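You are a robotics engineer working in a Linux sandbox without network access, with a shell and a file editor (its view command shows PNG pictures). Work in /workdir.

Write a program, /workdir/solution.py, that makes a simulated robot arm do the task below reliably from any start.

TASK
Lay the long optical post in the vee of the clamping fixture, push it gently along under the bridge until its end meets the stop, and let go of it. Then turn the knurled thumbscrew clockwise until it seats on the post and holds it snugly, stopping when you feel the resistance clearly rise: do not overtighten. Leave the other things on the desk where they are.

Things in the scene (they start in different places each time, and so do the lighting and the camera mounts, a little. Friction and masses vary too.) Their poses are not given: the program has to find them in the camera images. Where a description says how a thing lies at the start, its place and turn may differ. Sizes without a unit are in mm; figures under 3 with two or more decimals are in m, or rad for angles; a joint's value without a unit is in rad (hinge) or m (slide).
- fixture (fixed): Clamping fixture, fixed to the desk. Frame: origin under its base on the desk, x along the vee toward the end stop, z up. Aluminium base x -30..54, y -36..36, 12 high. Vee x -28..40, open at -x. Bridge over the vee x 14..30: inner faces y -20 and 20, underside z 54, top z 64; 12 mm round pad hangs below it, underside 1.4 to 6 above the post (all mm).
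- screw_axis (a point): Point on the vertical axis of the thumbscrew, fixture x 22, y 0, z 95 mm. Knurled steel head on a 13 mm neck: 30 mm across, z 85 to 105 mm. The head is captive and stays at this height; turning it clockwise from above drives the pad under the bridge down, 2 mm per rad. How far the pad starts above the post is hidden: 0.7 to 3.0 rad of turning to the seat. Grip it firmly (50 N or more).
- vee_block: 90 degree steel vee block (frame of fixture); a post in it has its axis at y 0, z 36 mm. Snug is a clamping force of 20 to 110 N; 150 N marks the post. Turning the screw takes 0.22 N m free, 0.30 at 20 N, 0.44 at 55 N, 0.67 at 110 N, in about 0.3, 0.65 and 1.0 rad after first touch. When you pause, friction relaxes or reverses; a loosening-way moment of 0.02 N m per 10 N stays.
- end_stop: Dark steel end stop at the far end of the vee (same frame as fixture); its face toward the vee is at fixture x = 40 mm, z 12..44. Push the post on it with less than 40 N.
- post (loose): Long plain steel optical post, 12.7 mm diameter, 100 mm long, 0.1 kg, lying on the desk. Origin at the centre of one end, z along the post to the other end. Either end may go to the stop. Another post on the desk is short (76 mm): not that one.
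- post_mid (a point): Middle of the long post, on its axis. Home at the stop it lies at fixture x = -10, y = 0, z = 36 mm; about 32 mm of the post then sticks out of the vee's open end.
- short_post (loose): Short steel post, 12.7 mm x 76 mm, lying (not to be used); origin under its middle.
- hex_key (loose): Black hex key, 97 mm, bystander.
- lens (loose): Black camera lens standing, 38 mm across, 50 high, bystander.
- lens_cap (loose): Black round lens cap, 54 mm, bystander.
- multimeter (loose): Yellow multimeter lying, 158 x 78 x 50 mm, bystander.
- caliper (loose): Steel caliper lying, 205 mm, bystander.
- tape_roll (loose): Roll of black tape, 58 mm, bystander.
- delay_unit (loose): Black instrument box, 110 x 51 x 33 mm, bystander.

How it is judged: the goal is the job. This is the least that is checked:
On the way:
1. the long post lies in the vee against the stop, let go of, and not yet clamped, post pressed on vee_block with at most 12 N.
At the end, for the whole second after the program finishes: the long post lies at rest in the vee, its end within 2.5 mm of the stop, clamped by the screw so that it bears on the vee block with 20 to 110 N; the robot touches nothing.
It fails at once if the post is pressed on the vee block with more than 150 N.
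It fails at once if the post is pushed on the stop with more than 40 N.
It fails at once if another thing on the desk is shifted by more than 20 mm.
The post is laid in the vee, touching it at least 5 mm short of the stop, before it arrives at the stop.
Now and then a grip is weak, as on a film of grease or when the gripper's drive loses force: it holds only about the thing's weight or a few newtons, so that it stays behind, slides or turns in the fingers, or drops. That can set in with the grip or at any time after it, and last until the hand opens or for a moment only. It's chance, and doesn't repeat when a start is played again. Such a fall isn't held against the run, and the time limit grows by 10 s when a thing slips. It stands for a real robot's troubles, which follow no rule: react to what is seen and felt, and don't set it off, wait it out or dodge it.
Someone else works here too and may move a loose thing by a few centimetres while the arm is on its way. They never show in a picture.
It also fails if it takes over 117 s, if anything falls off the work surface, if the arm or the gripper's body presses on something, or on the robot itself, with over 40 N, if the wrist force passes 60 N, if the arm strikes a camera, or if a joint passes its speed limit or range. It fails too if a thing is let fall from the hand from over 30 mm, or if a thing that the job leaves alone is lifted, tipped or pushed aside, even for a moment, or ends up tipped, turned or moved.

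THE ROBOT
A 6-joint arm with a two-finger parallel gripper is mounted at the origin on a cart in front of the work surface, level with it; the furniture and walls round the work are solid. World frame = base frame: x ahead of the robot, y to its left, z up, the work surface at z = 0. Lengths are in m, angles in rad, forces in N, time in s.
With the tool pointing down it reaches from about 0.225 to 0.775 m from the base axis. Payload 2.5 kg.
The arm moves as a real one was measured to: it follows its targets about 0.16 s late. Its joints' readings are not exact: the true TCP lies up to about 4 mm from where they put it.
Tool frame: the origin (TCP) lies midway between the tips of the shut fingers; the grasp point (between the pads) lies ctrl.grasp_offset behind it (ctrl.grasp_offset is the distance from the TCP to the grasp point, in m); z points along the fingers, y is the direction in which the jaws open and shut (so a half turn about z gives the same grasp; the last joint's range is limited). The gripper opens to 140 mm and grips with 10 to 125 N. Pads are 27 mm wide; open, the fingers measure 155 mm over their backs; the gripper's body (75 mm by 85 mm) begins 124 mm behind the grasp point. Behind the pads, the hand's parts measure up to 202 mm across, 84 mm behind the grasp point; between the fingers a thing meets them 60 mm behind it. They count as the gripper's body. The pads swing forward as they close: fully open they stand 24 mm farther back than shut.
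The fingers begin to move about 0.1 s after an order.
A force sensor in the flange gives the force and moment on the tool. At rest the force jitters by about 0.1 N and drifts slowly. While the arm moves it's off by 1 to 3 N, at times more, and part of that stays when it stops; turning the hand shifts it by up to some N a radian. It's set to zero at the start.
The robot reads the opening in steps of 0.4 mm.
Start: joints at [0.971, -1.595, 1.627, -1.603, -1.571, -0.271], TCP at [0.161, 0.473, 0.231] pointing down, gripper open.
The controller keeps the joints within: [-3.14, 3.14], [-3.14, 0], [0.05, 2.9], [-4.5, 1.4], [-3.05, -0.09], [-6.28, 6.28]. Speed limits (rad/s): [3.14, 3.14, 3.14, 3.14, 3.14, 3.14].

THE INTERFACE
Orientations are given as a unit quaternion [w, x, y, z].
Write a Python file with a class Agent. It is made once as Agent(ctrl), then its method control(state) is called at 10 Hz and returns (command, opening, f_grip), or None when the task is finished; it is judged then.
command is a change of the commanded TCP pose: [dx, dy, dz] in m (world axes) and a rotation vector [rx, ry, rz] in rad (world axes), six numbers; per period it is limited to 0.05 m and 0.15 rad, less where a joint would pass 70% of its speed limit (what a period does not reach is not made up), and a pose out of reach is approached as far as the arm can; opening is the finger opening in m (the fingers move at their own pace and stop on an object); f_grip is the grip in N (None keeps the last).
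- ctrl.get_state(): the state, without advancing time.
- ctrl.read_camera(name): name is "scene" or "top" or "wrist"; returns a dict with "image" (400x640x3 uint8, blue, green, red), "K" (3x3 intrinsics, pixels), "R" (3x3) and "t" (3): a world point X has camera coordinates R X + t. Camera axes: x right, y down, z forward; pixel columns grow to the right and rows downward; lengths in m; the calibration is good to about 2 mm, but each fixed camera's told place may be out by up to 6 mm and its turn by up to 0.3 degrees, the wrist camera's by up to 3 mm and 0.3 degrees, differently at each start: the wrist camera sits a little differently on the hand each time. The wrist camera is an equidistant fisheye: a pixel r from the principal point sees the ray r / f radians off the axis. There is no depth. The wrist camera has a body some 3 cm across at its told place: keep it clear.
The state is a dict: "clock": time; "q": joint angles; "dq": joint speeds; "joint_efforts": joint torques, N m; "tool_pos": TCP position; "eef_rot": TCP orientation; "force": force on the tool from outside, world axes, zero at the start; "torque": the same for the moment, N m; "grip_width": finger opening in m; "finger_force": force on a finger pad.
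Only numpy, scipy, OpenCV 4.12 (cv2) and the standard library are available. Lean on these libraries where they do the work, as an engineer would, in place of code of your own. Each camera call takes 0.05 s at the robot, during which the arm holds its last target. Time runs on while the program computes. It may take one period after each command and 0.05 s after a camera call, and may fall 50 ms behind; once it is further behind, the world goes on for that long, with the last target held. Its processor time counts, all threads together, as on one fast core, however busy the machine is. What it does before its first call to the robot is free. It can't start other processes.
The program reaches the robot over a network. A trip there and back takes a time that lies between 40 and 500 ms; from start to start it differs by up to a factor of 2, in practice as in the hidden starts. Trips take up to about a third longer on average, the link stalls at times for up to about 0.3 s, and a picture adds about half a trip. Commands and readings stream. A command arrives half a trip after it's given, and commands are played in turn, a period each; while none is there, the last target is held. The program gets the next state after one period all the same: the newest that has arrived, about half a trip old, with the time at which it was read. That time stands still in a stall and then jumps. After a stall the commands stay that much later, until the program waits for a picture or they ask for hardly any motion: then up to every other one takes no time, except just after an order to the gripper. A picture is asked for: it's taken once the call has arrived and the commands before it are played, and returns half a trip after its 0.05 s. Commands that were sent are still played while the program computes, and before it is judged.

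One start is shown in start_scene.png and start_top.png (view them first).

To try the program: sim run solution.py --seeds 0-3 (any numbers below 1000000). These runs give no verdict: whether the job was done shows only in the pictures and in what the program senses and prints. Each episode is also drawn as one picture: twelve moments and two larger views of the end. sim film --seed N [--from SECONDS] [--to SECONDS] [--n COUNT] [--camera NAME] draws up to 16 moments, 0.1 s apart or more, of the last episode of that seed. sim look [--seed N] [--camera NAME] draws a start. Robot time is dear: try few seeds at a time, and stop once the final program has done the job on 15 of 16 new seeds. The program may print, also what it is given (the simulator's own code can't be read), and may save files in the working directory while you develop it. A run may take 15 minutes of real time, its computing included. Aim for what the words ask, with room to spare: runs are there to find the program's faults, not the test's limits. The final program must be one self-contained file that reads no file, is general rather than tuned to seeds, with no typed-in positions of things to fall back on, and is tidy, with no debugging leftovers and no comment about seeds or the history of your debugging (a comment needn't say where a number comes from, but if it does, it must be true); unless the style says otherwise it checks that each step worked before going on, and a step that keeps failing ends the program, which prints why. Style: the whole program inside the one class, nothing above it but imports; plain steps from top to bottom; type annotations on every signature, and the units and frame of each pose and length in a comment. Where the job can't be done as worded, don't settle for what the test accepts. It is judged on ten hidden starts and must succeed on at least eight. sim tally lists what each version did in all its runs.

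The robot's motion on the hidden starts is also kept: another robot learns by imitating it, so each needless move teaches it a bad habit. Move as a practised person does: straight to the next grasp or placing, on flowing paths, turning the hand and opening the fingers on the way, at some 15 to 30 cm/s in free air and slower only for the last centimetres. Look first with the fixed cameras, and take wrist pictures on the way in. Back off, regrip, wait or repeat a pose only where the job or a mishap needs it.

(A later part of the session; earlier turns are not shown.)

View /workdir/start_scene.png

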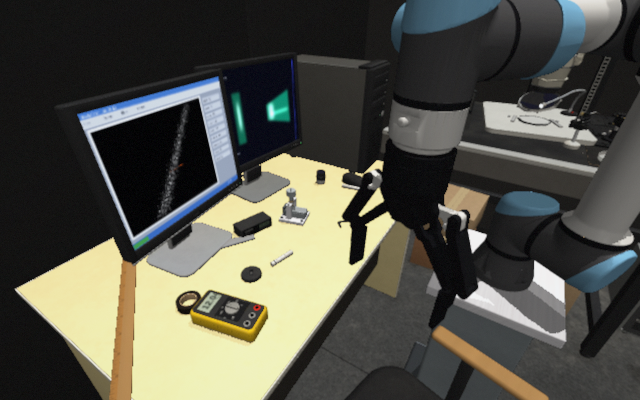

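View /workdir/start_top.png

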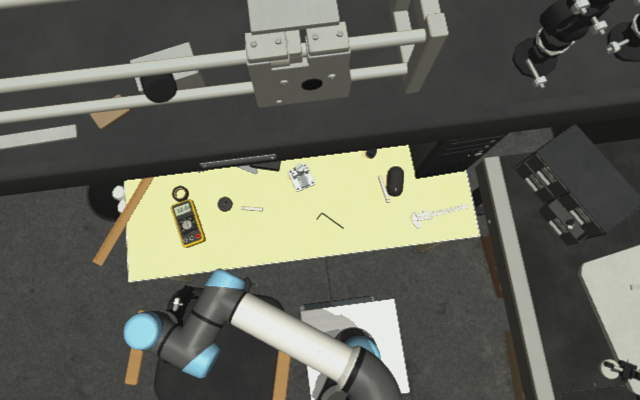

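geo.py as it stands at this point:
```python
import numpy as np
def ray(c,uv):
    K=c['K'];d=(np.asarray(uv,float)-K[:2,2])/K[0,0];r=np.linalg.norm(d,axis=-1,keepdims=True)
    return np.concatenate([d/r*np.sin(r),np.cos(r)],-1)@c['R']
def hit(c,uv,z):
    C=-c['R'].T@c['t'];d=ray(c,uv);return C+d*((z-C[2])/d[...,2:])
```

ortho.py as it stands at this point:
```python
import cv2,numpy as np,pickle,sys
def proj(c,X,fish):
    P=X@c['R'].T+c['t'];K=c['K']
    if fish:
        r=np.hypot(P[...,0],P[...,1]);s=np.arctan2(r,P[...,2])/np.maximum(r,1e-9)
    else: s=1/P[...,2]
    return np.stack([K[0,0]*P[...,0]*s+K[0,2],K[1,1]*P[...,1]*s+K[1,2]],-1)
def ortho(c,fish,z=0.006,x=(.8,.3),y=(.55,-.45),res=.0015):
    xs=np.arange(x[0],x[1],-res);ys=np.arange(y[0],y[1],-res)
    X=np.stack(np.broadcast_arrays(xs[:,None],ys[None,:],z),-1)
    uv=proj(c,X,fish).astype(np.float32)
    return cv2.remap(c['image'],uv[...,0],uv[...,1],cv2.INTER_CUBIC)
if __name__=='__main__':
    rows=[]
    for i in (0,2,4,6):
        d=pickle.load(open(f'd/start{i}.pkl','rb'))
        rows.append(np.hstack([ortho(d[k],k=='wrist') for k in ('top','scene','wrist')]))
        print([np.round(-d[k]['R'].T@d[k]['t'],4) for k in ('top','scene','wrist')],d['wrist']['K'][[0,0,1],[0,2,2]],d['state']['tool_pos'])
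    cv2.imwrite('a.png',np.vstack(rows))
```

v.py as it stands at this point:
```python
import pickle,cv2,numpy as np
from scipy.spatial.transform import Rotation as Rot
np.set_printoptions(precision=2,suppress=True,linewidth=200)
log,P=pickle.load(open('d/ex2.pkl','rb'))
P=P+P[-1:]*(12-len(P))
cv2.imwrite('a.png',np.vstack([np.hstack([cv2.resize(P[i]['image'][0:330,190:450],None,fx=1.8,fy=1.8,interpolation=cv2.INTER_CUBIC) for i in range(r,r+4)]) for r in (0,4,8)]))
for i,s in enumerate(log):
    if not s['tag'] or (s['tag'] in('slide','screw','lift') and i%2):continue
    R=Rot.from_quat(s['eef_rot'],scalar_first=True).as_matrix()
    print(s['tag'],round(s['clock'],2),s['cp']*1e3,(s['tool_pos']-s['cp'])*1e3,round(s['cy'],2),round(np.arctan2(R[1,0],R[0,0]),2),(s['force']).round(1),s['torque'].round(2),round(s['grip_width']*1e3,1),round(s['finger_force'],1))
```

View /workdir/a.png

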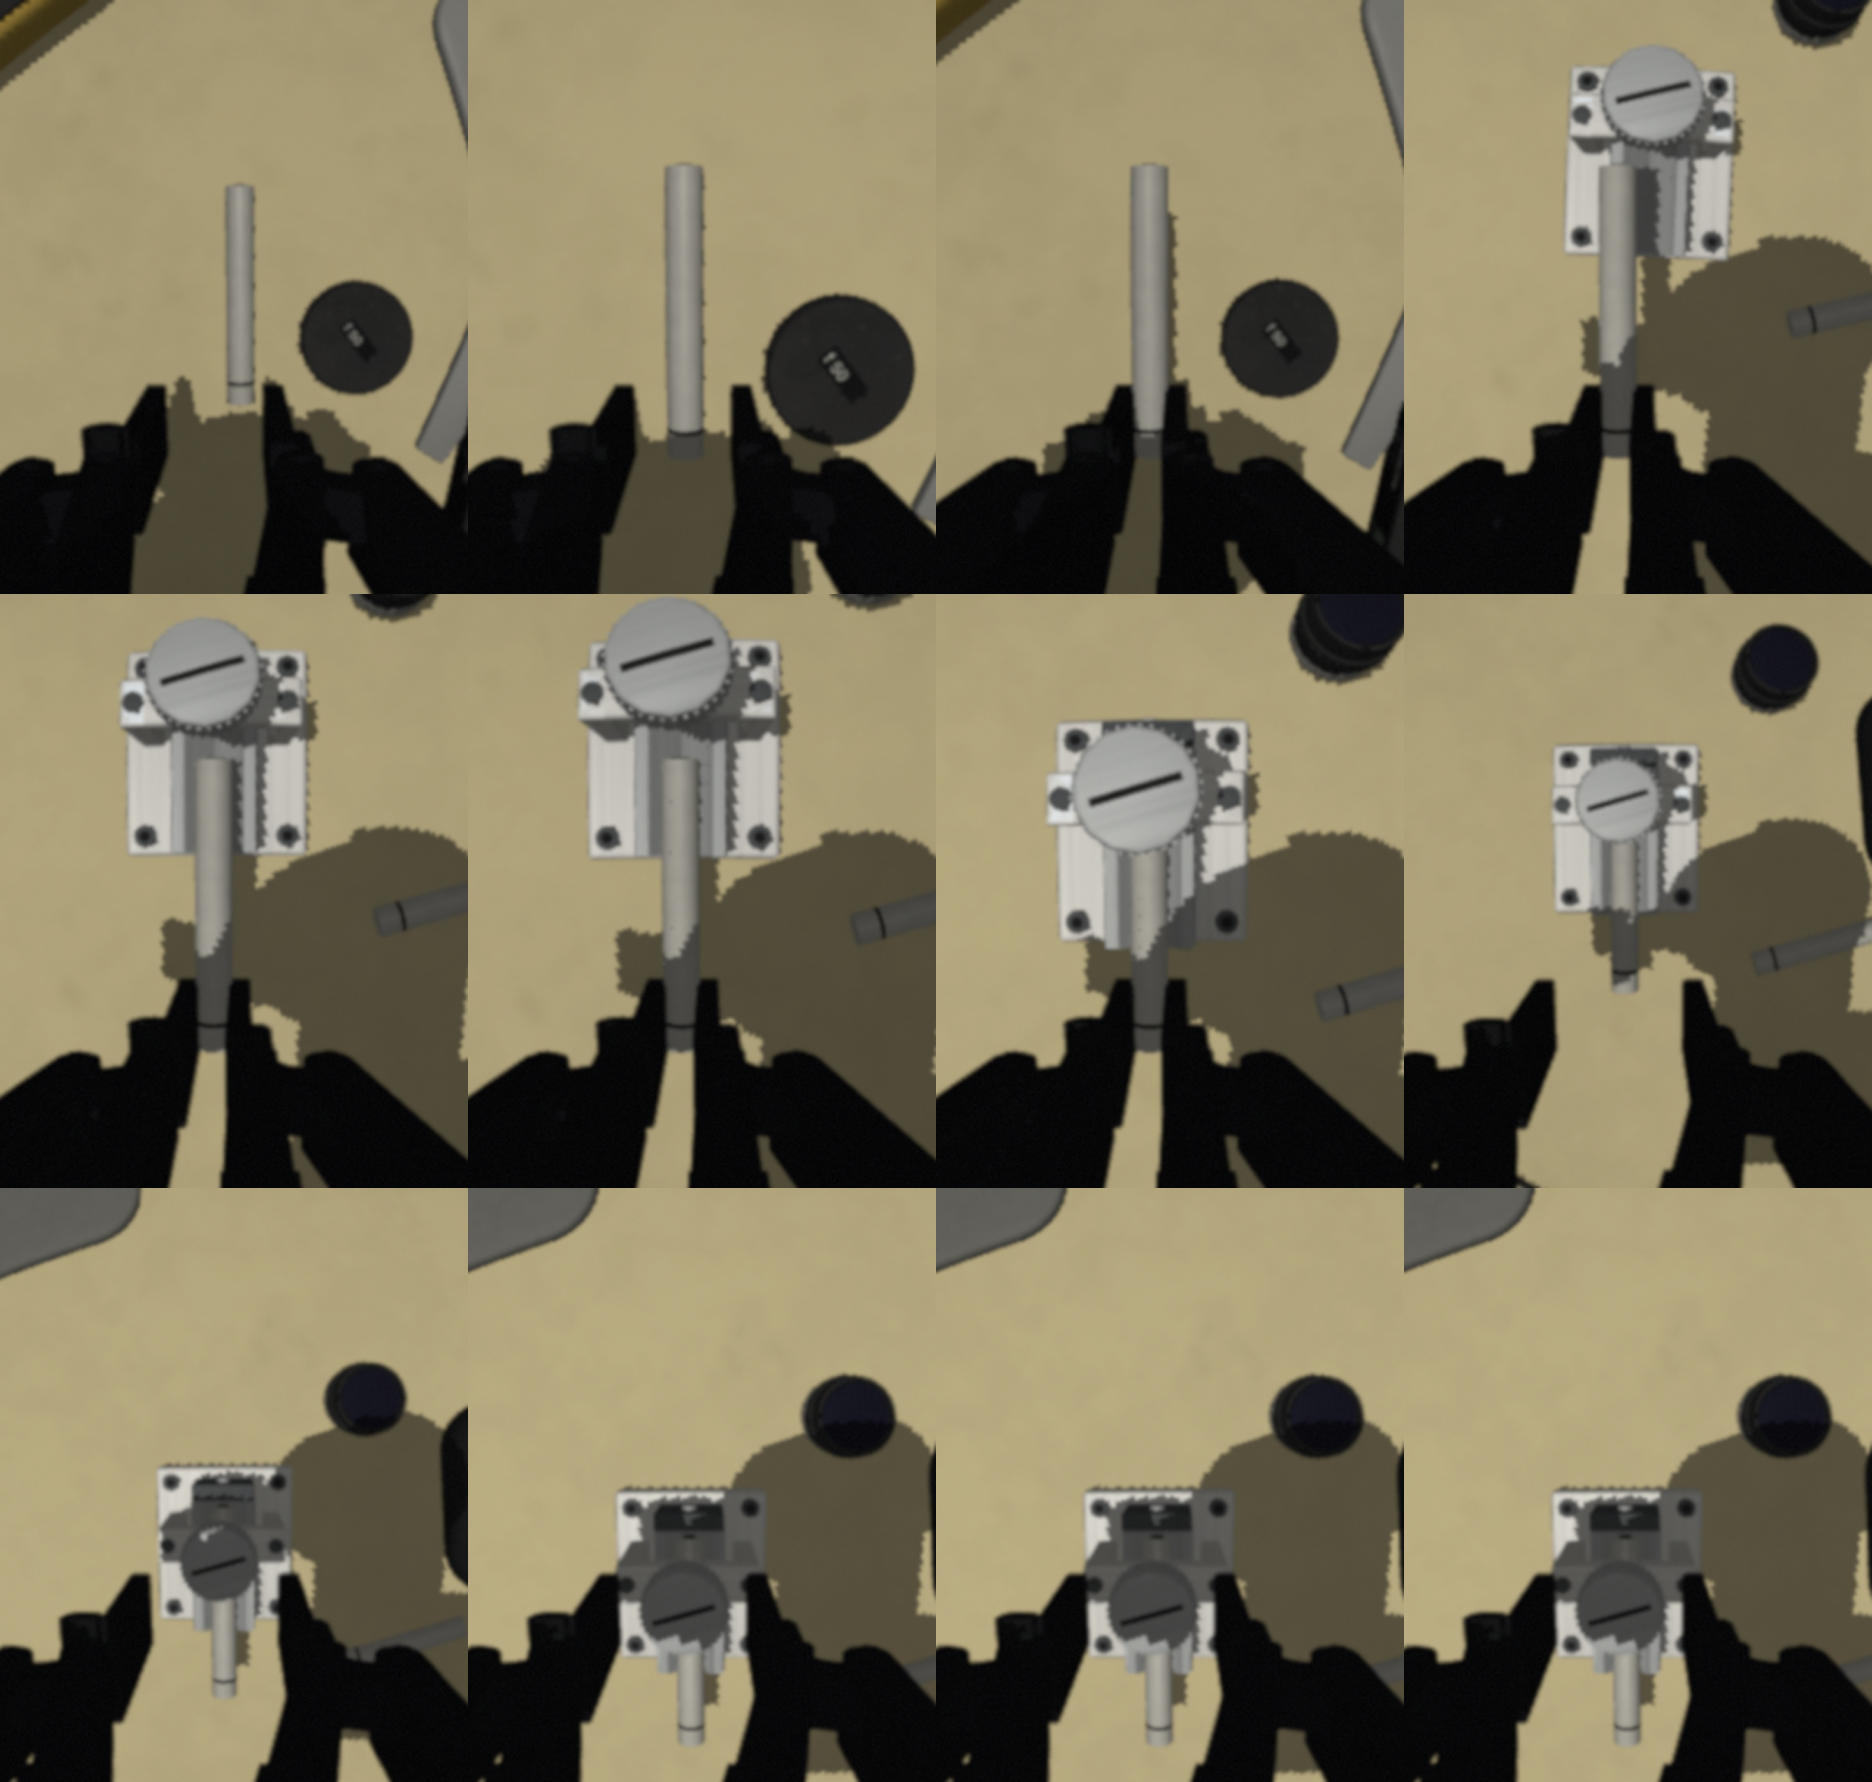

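```bash
cd /workdir; cat > v.py <<'E'
import pickle,cv2,numpy as np
from geo import *
from ortho import *
np.set_printoptions(precision=3,suppress=True,linewidth=200)
log,P=pickle.load(open('d/ex.pkl','rb'));log,Q=pickle.load(open('d/ex2.pkl','rb'))
def M(im):
    f=im.astype(np.float32);L=(f[...,1]+f[...,2])/2
    b=L>np.percentile(L,75);k=np.median((f[...,0]/(L+1e-3))[b]);m=f[...,0]-k*L
    return np.hstack([m/(1-k)/np.median(L[b]),m/(1-k)/(L+20)])
r=[M(Q[3]['image'][:300,170:470]),M(Q[8]['image'][50:350,170:470])]
t=[M(ortho(pickle.load(open(f'd/start{i}.pkl','rb'))['top'],0,res=.0016667)[:300,:600]) for i in (4,6)]
cv2.imwrite('a.png',cv2.resize(np.clip(np.vstack([np.hstack(r)]+t)*170+50,0,255).astype(np.uint8),None,fx=1.5,fy=1.5))
s=pickle.load(open('d/start0.pkl','rb'))['scene']
cv2.imwrite('b.png',np.vstack([np.hstack([s['image'],P[8]['image']]),np.hstack([P[3]['image'],P[10]['image']])]))
E
python3 v.py
```

View /workdir/a.png

View /workdir/b.png

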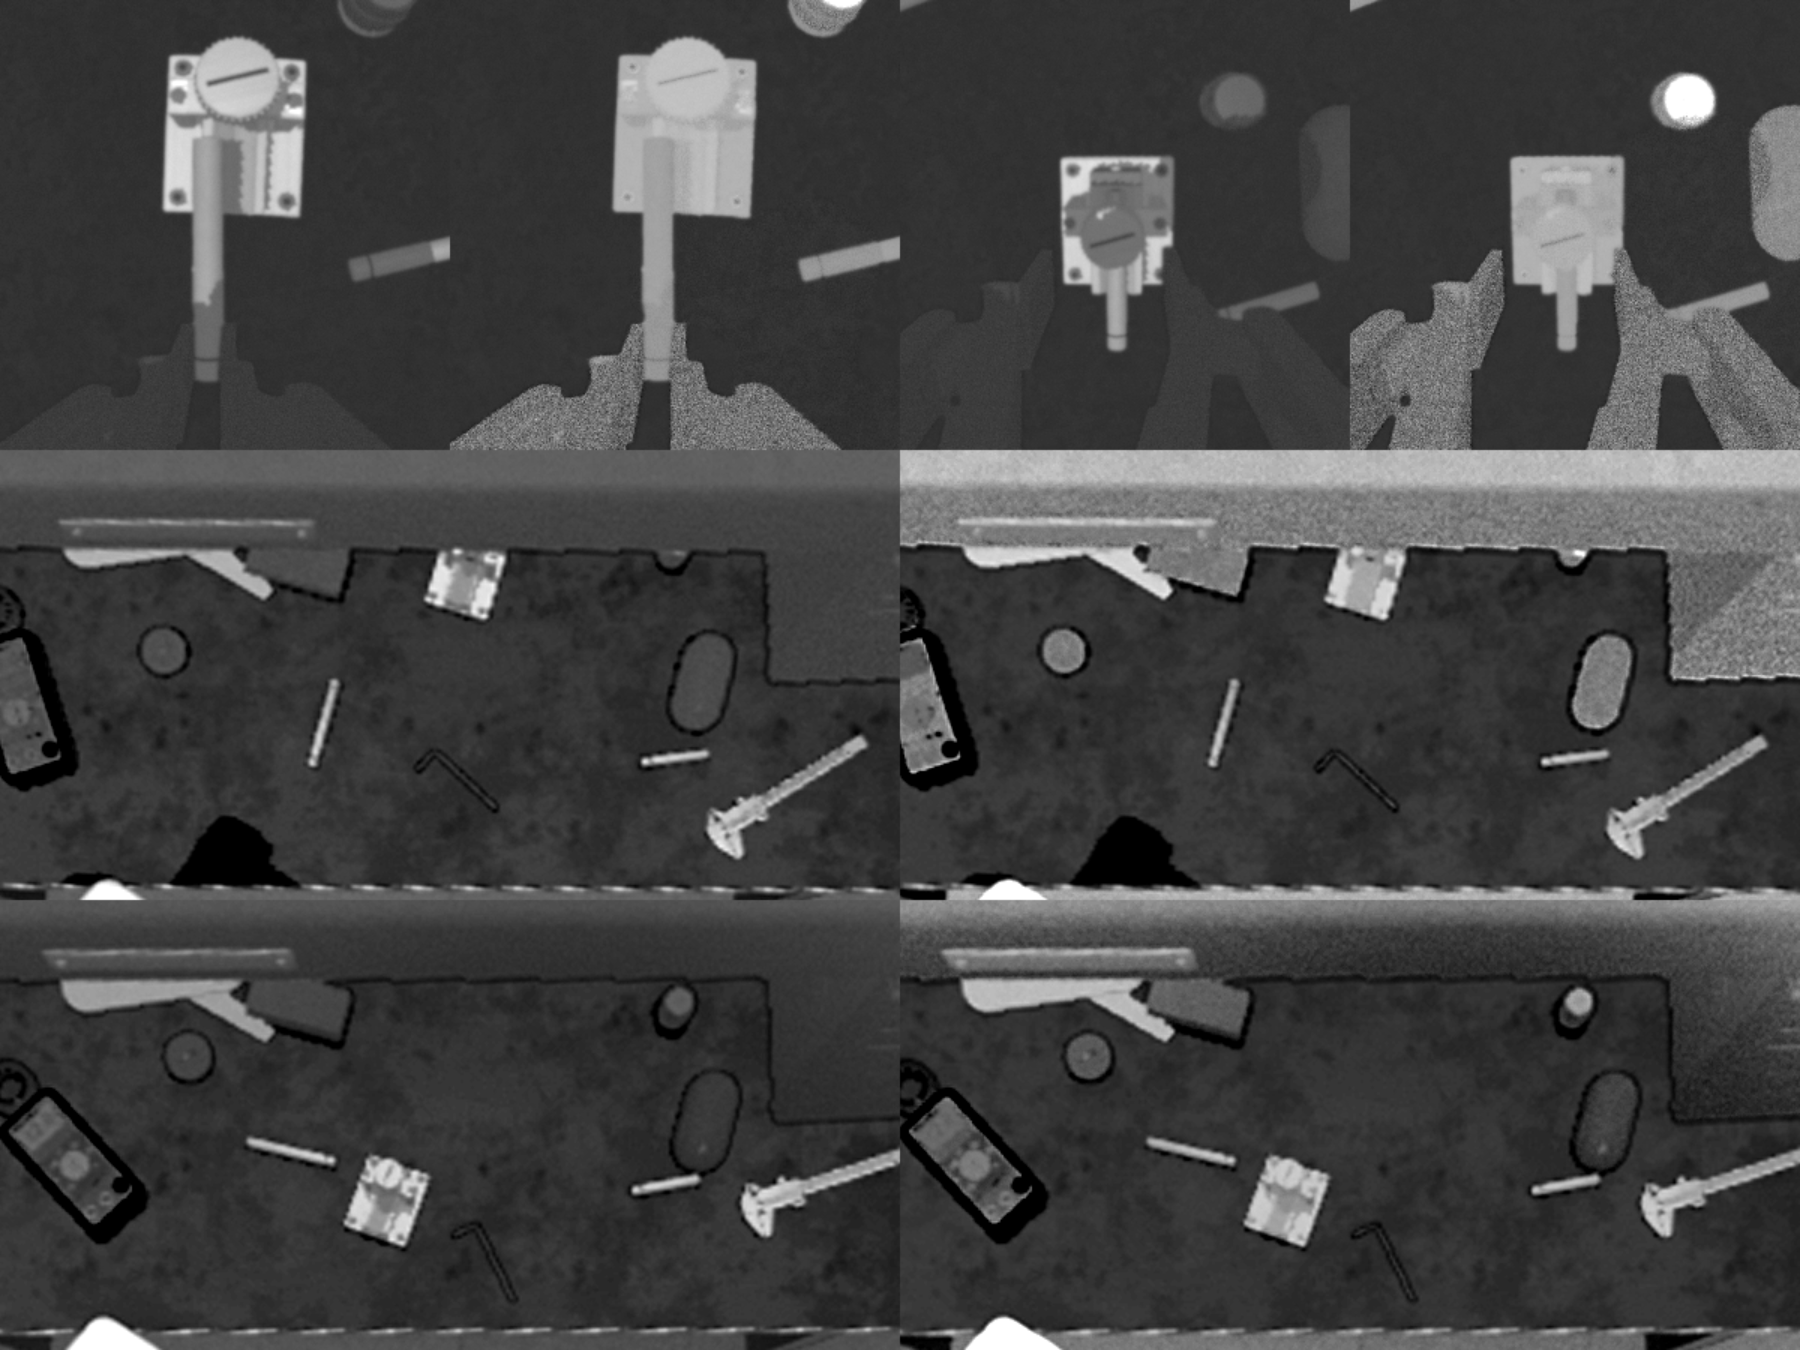

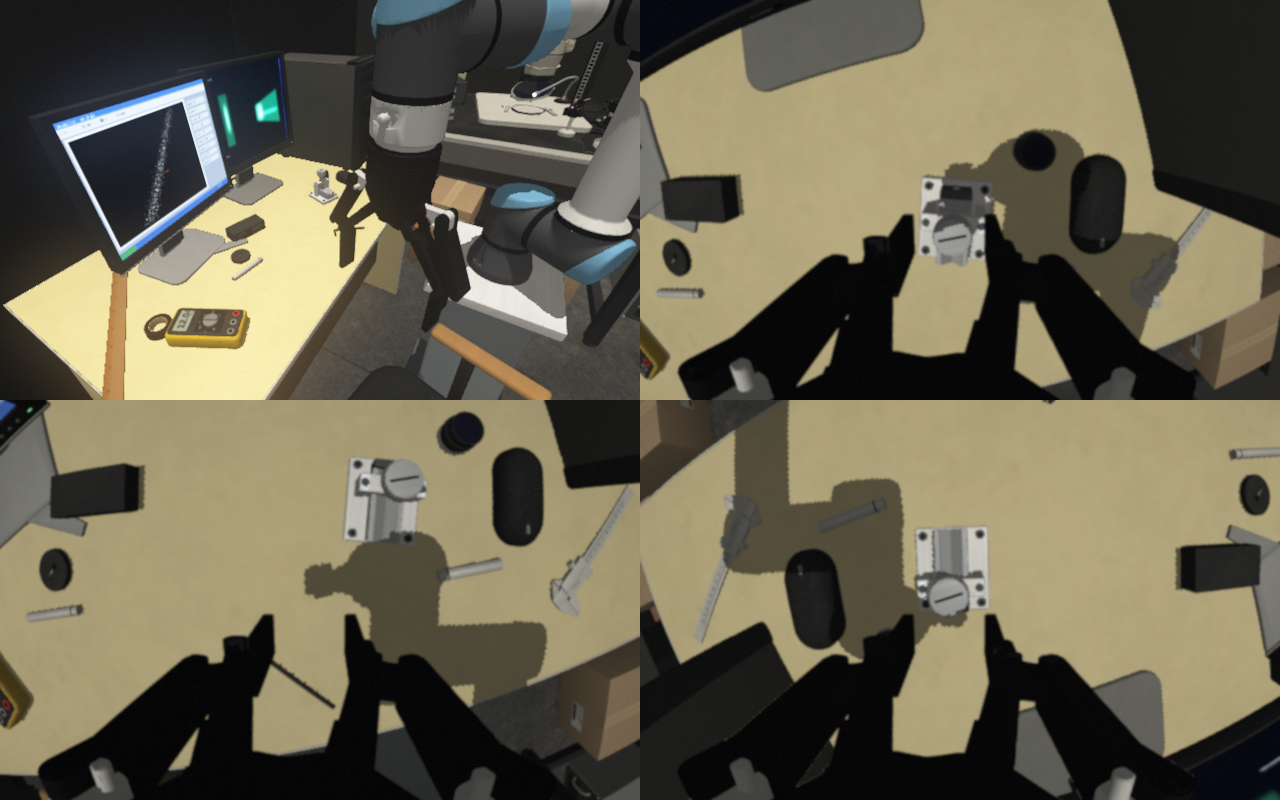

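```bash
cd /workdir; cat > v.py <<'E'
import pickle,cv2,numpy as np
from geo import *
np.set_printoptions(precision=3,suppress=True,linewidth=200)
log,P=pickle.load(open('d/ex.pkl','rb'));s=pickle.load(open('d/start0.pkl','rb'))['scene']
def sr(uv):
    d=np.linalg.inv(s['K'])@[*uv,1];d=d@s['R'];return -s['R'].T@s['t'],d/np.linalg.norm(d)
C,d=sr((229,182));C2=-P[3]['R'].T@P[3]['t'];d2=ray(P[3],(28,6))
t=np.linalg.lstsq(np.c_[d,-d2],C2-C,rcond=None)[0];X=C+t[0]*d;print(X,C2+t[1]*d2)
for uv in ((122,272),(233,186),(292,146),(235,178),(250,170)):
    C,d=sr(uv);print(uv,C+d*(X[2]-.01-C[2])/d[2])
print(hit(P[8],[(0,72),(100,27),(172,0)],X[2]-.01),hit(P[8],[(515,172),(470,0),(635,225)],0))
E
python3 v.py
```

```text
[0.738 0.191 0.146] [0.735 0.19  0.143]
(122, 272) [0.676 0.576 0.136]
(233, 186) [0.724 0.191 0.136]
(292, 146) [ 0.739 -0.147  0.136]
(235, 178) [0.754 0.15  0.136]
(250, 170) [0.748 0.084 0.136]
[[ 0.799  0.148  0.136]
 [ 0.783  0.027  0.136]
 [ 0.778 -0.034  0.136]] [[ 0.567 -0.307  0.   ]
 [ 0.764 -0.3    0.   ]
 [ 0.444 -0.511  0.   ]]
```

```bash
cd /workdir; cat >> v.py <<'E'
def pl(uv,p,n):
    C,d=sr(uv);return C+d*((p-C)@n)/(d@n)
print(pl((209,67),np.array([.724,.191,.136]),np.array([-.048,.385,0])),pl((31,117),np.array([.676,.576,.136]),np.array([-.048,.385,0])))
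cv2.imwrite('a.png',cv2.resize((255*(s['image'][30:230,150:350]/255.)**.5).astype(np.uint8),None,fx=5,fy=5,interpolation=cv2.INTER_CUBIC))
cv2.imwrite('b.png',cv2.resize((255*(np.vstack([P[8]['image'][:150],P[10]['image'][250:]])/255.)**.5).astype(np.uint8),None,fx=2.5,fy=2.5,interpolation=cv2.INTER_CUBIC))
E
python3 v.py
```

View /workdir/a.png

View /workdir/b.png

```text
[0.738 0.191 0.146] [0.735 0.19  0.143]
(122, 272) [0.676 0.576 0.136]
(233, 186) [0.724 0.191 0.136]
(292, 146) [ 0.739 -0.147  0.136]
(235, 178) [0.754 0.15  0.136]
(250, 170) [0.748 0.084 0.136]
[[ 0.799  0.148  0.136]
 [ 0.783  0.027  0.136]
 [ 0.778 -0.034  0.136]] [[ 0.567 -0.307  0.   ]
 [ 0.764 -0.3    0.   ]
 [ 0.444 -0.511  0.   ]]
[0.731 0.192 0.468] [0.724 0.582 0.457]
```

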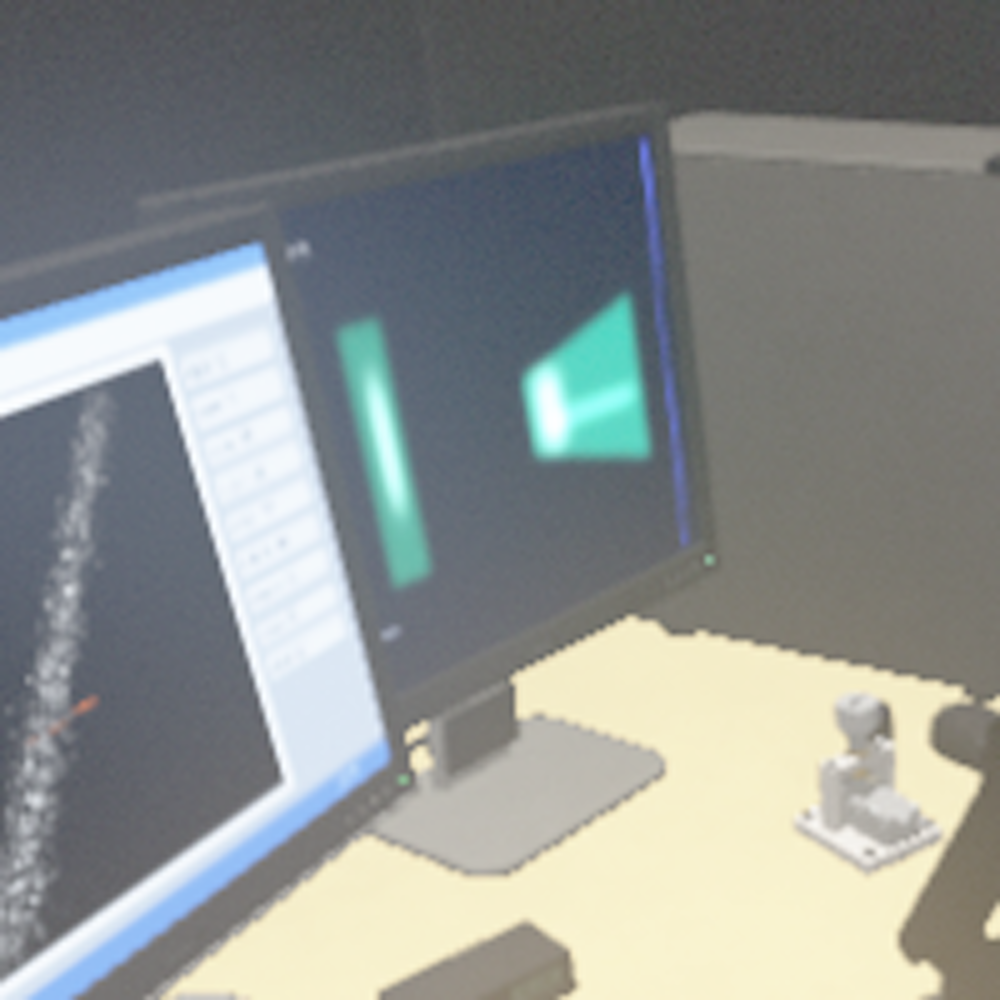

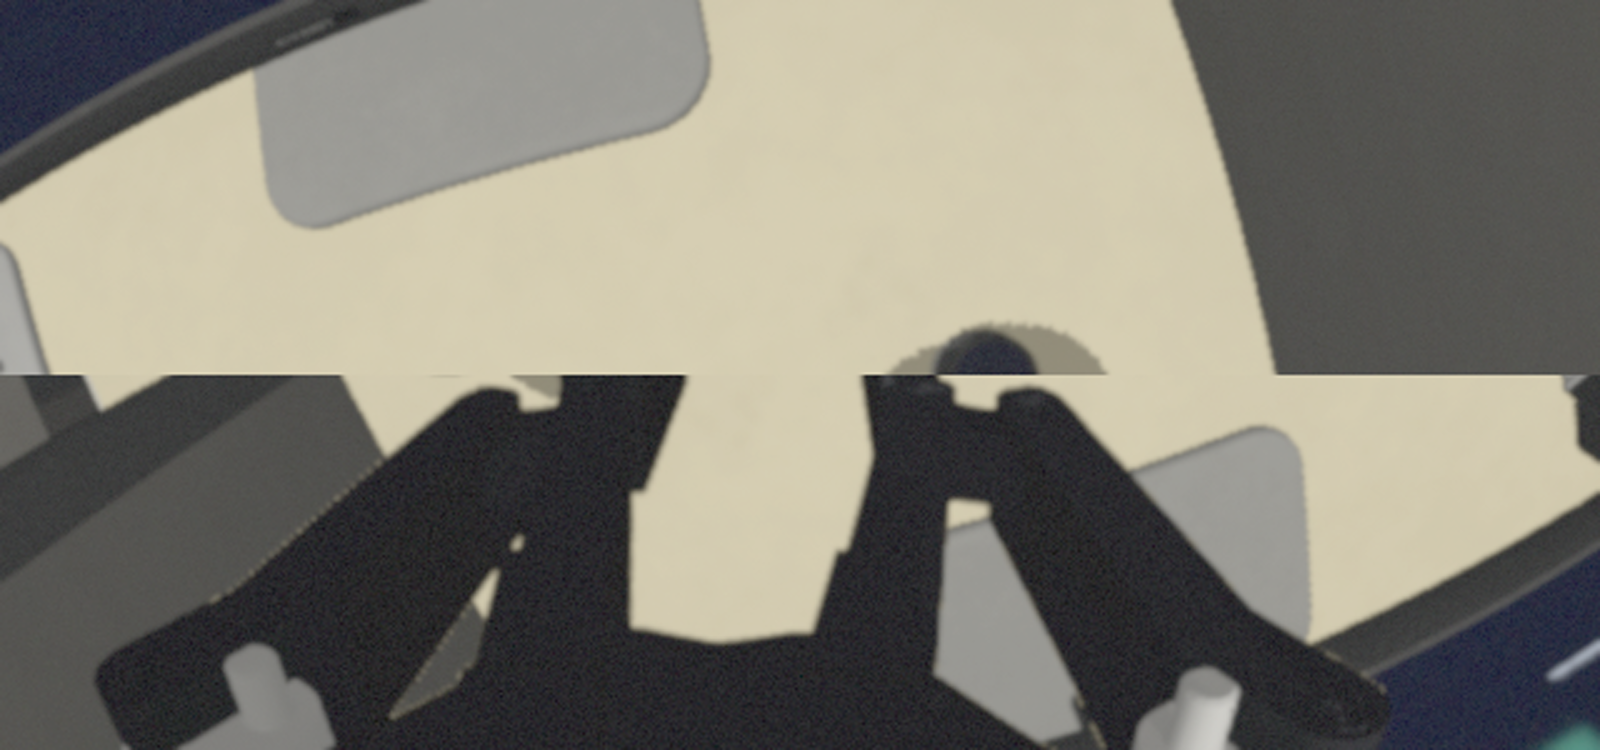

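```bash
cd /workdir; cat >> v.py <<'E'
print()
for z in (.08,.1,.12,.14,.16):
    print(z,hit(P[8],np.array([(0,203),(250,70),(415,0)])/2.5,z)[:,:2].ravel(),hit(P[10],np.array([(1312,643-375),(1599,492-375)])/2.5+[0,250],z)[:,:2].ravel(),[(lambda C,d:(C+d*(z-C[2])/d[2])[:2])(*sr(np.array(u)/5+[150,30])) for u in((420,718),(625,617),(718,570))])
for z in (.42,.44,.46,.48):print(z,[(lambda C,d:(C+d*(z-C[2])/d[2])[:2])(*sr(np.array(u)/5+[150,30])) for u in((140,208),(665,108))])
E
python3 v.py | tail -9
```

```text
0.08 [ 0.822  0.214  0.812  0.062  0.808 -0.009] [0.836 0.07  0.848 0.249] [array([0.86 , 0.051]), array([ 0.836, -0.162]), array([ 0.824, -0.279])]
0.1 [ 0.81   0.191  0.801  0.05   0.798 -0.016] [0.816 0.061 0.826 0.228] [array([0.831, 0.078]), array([ 0.807, -0.126]), array([ 0.796, -0.239])]
0.12 [ 0.799  0.168  0.79   0.037  0.788 -0.024] [0.795 0.053 0.804 0.207] [array([0.801, 0.106]), array([ 0.778, -0.09 ]), array([ 0.767, -0.199])]
0.14 [ 0.788  0.145  0.78   0.025  0.777 -0.031] [0.774 0.044 0.783 0.186] [array([0.771, 0.134]), array([ 0.749, -0.054]), array([ 0.739, -0.158])]
0.16 [ 0.777  0.122  0.769  0.013  0.767 -0.038] [0.753 0.036 0.761 0.164] [array([0.741, 0.162]), array([ 0.721, -0.019]), array([ 0.711, -0.118])]
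0.42 [array([0.989, 0.086]), array([ 0.929, -0.393])]
0.44 [array([0.892, 0.16 ]), array([ 0.838, -0.268])]
0.46 [array([0.794, 0.235]), array([ 0.748, -0.143])]
0.48 [array([0.697, 0.309]), array([ 0.657, -0.017])]
```

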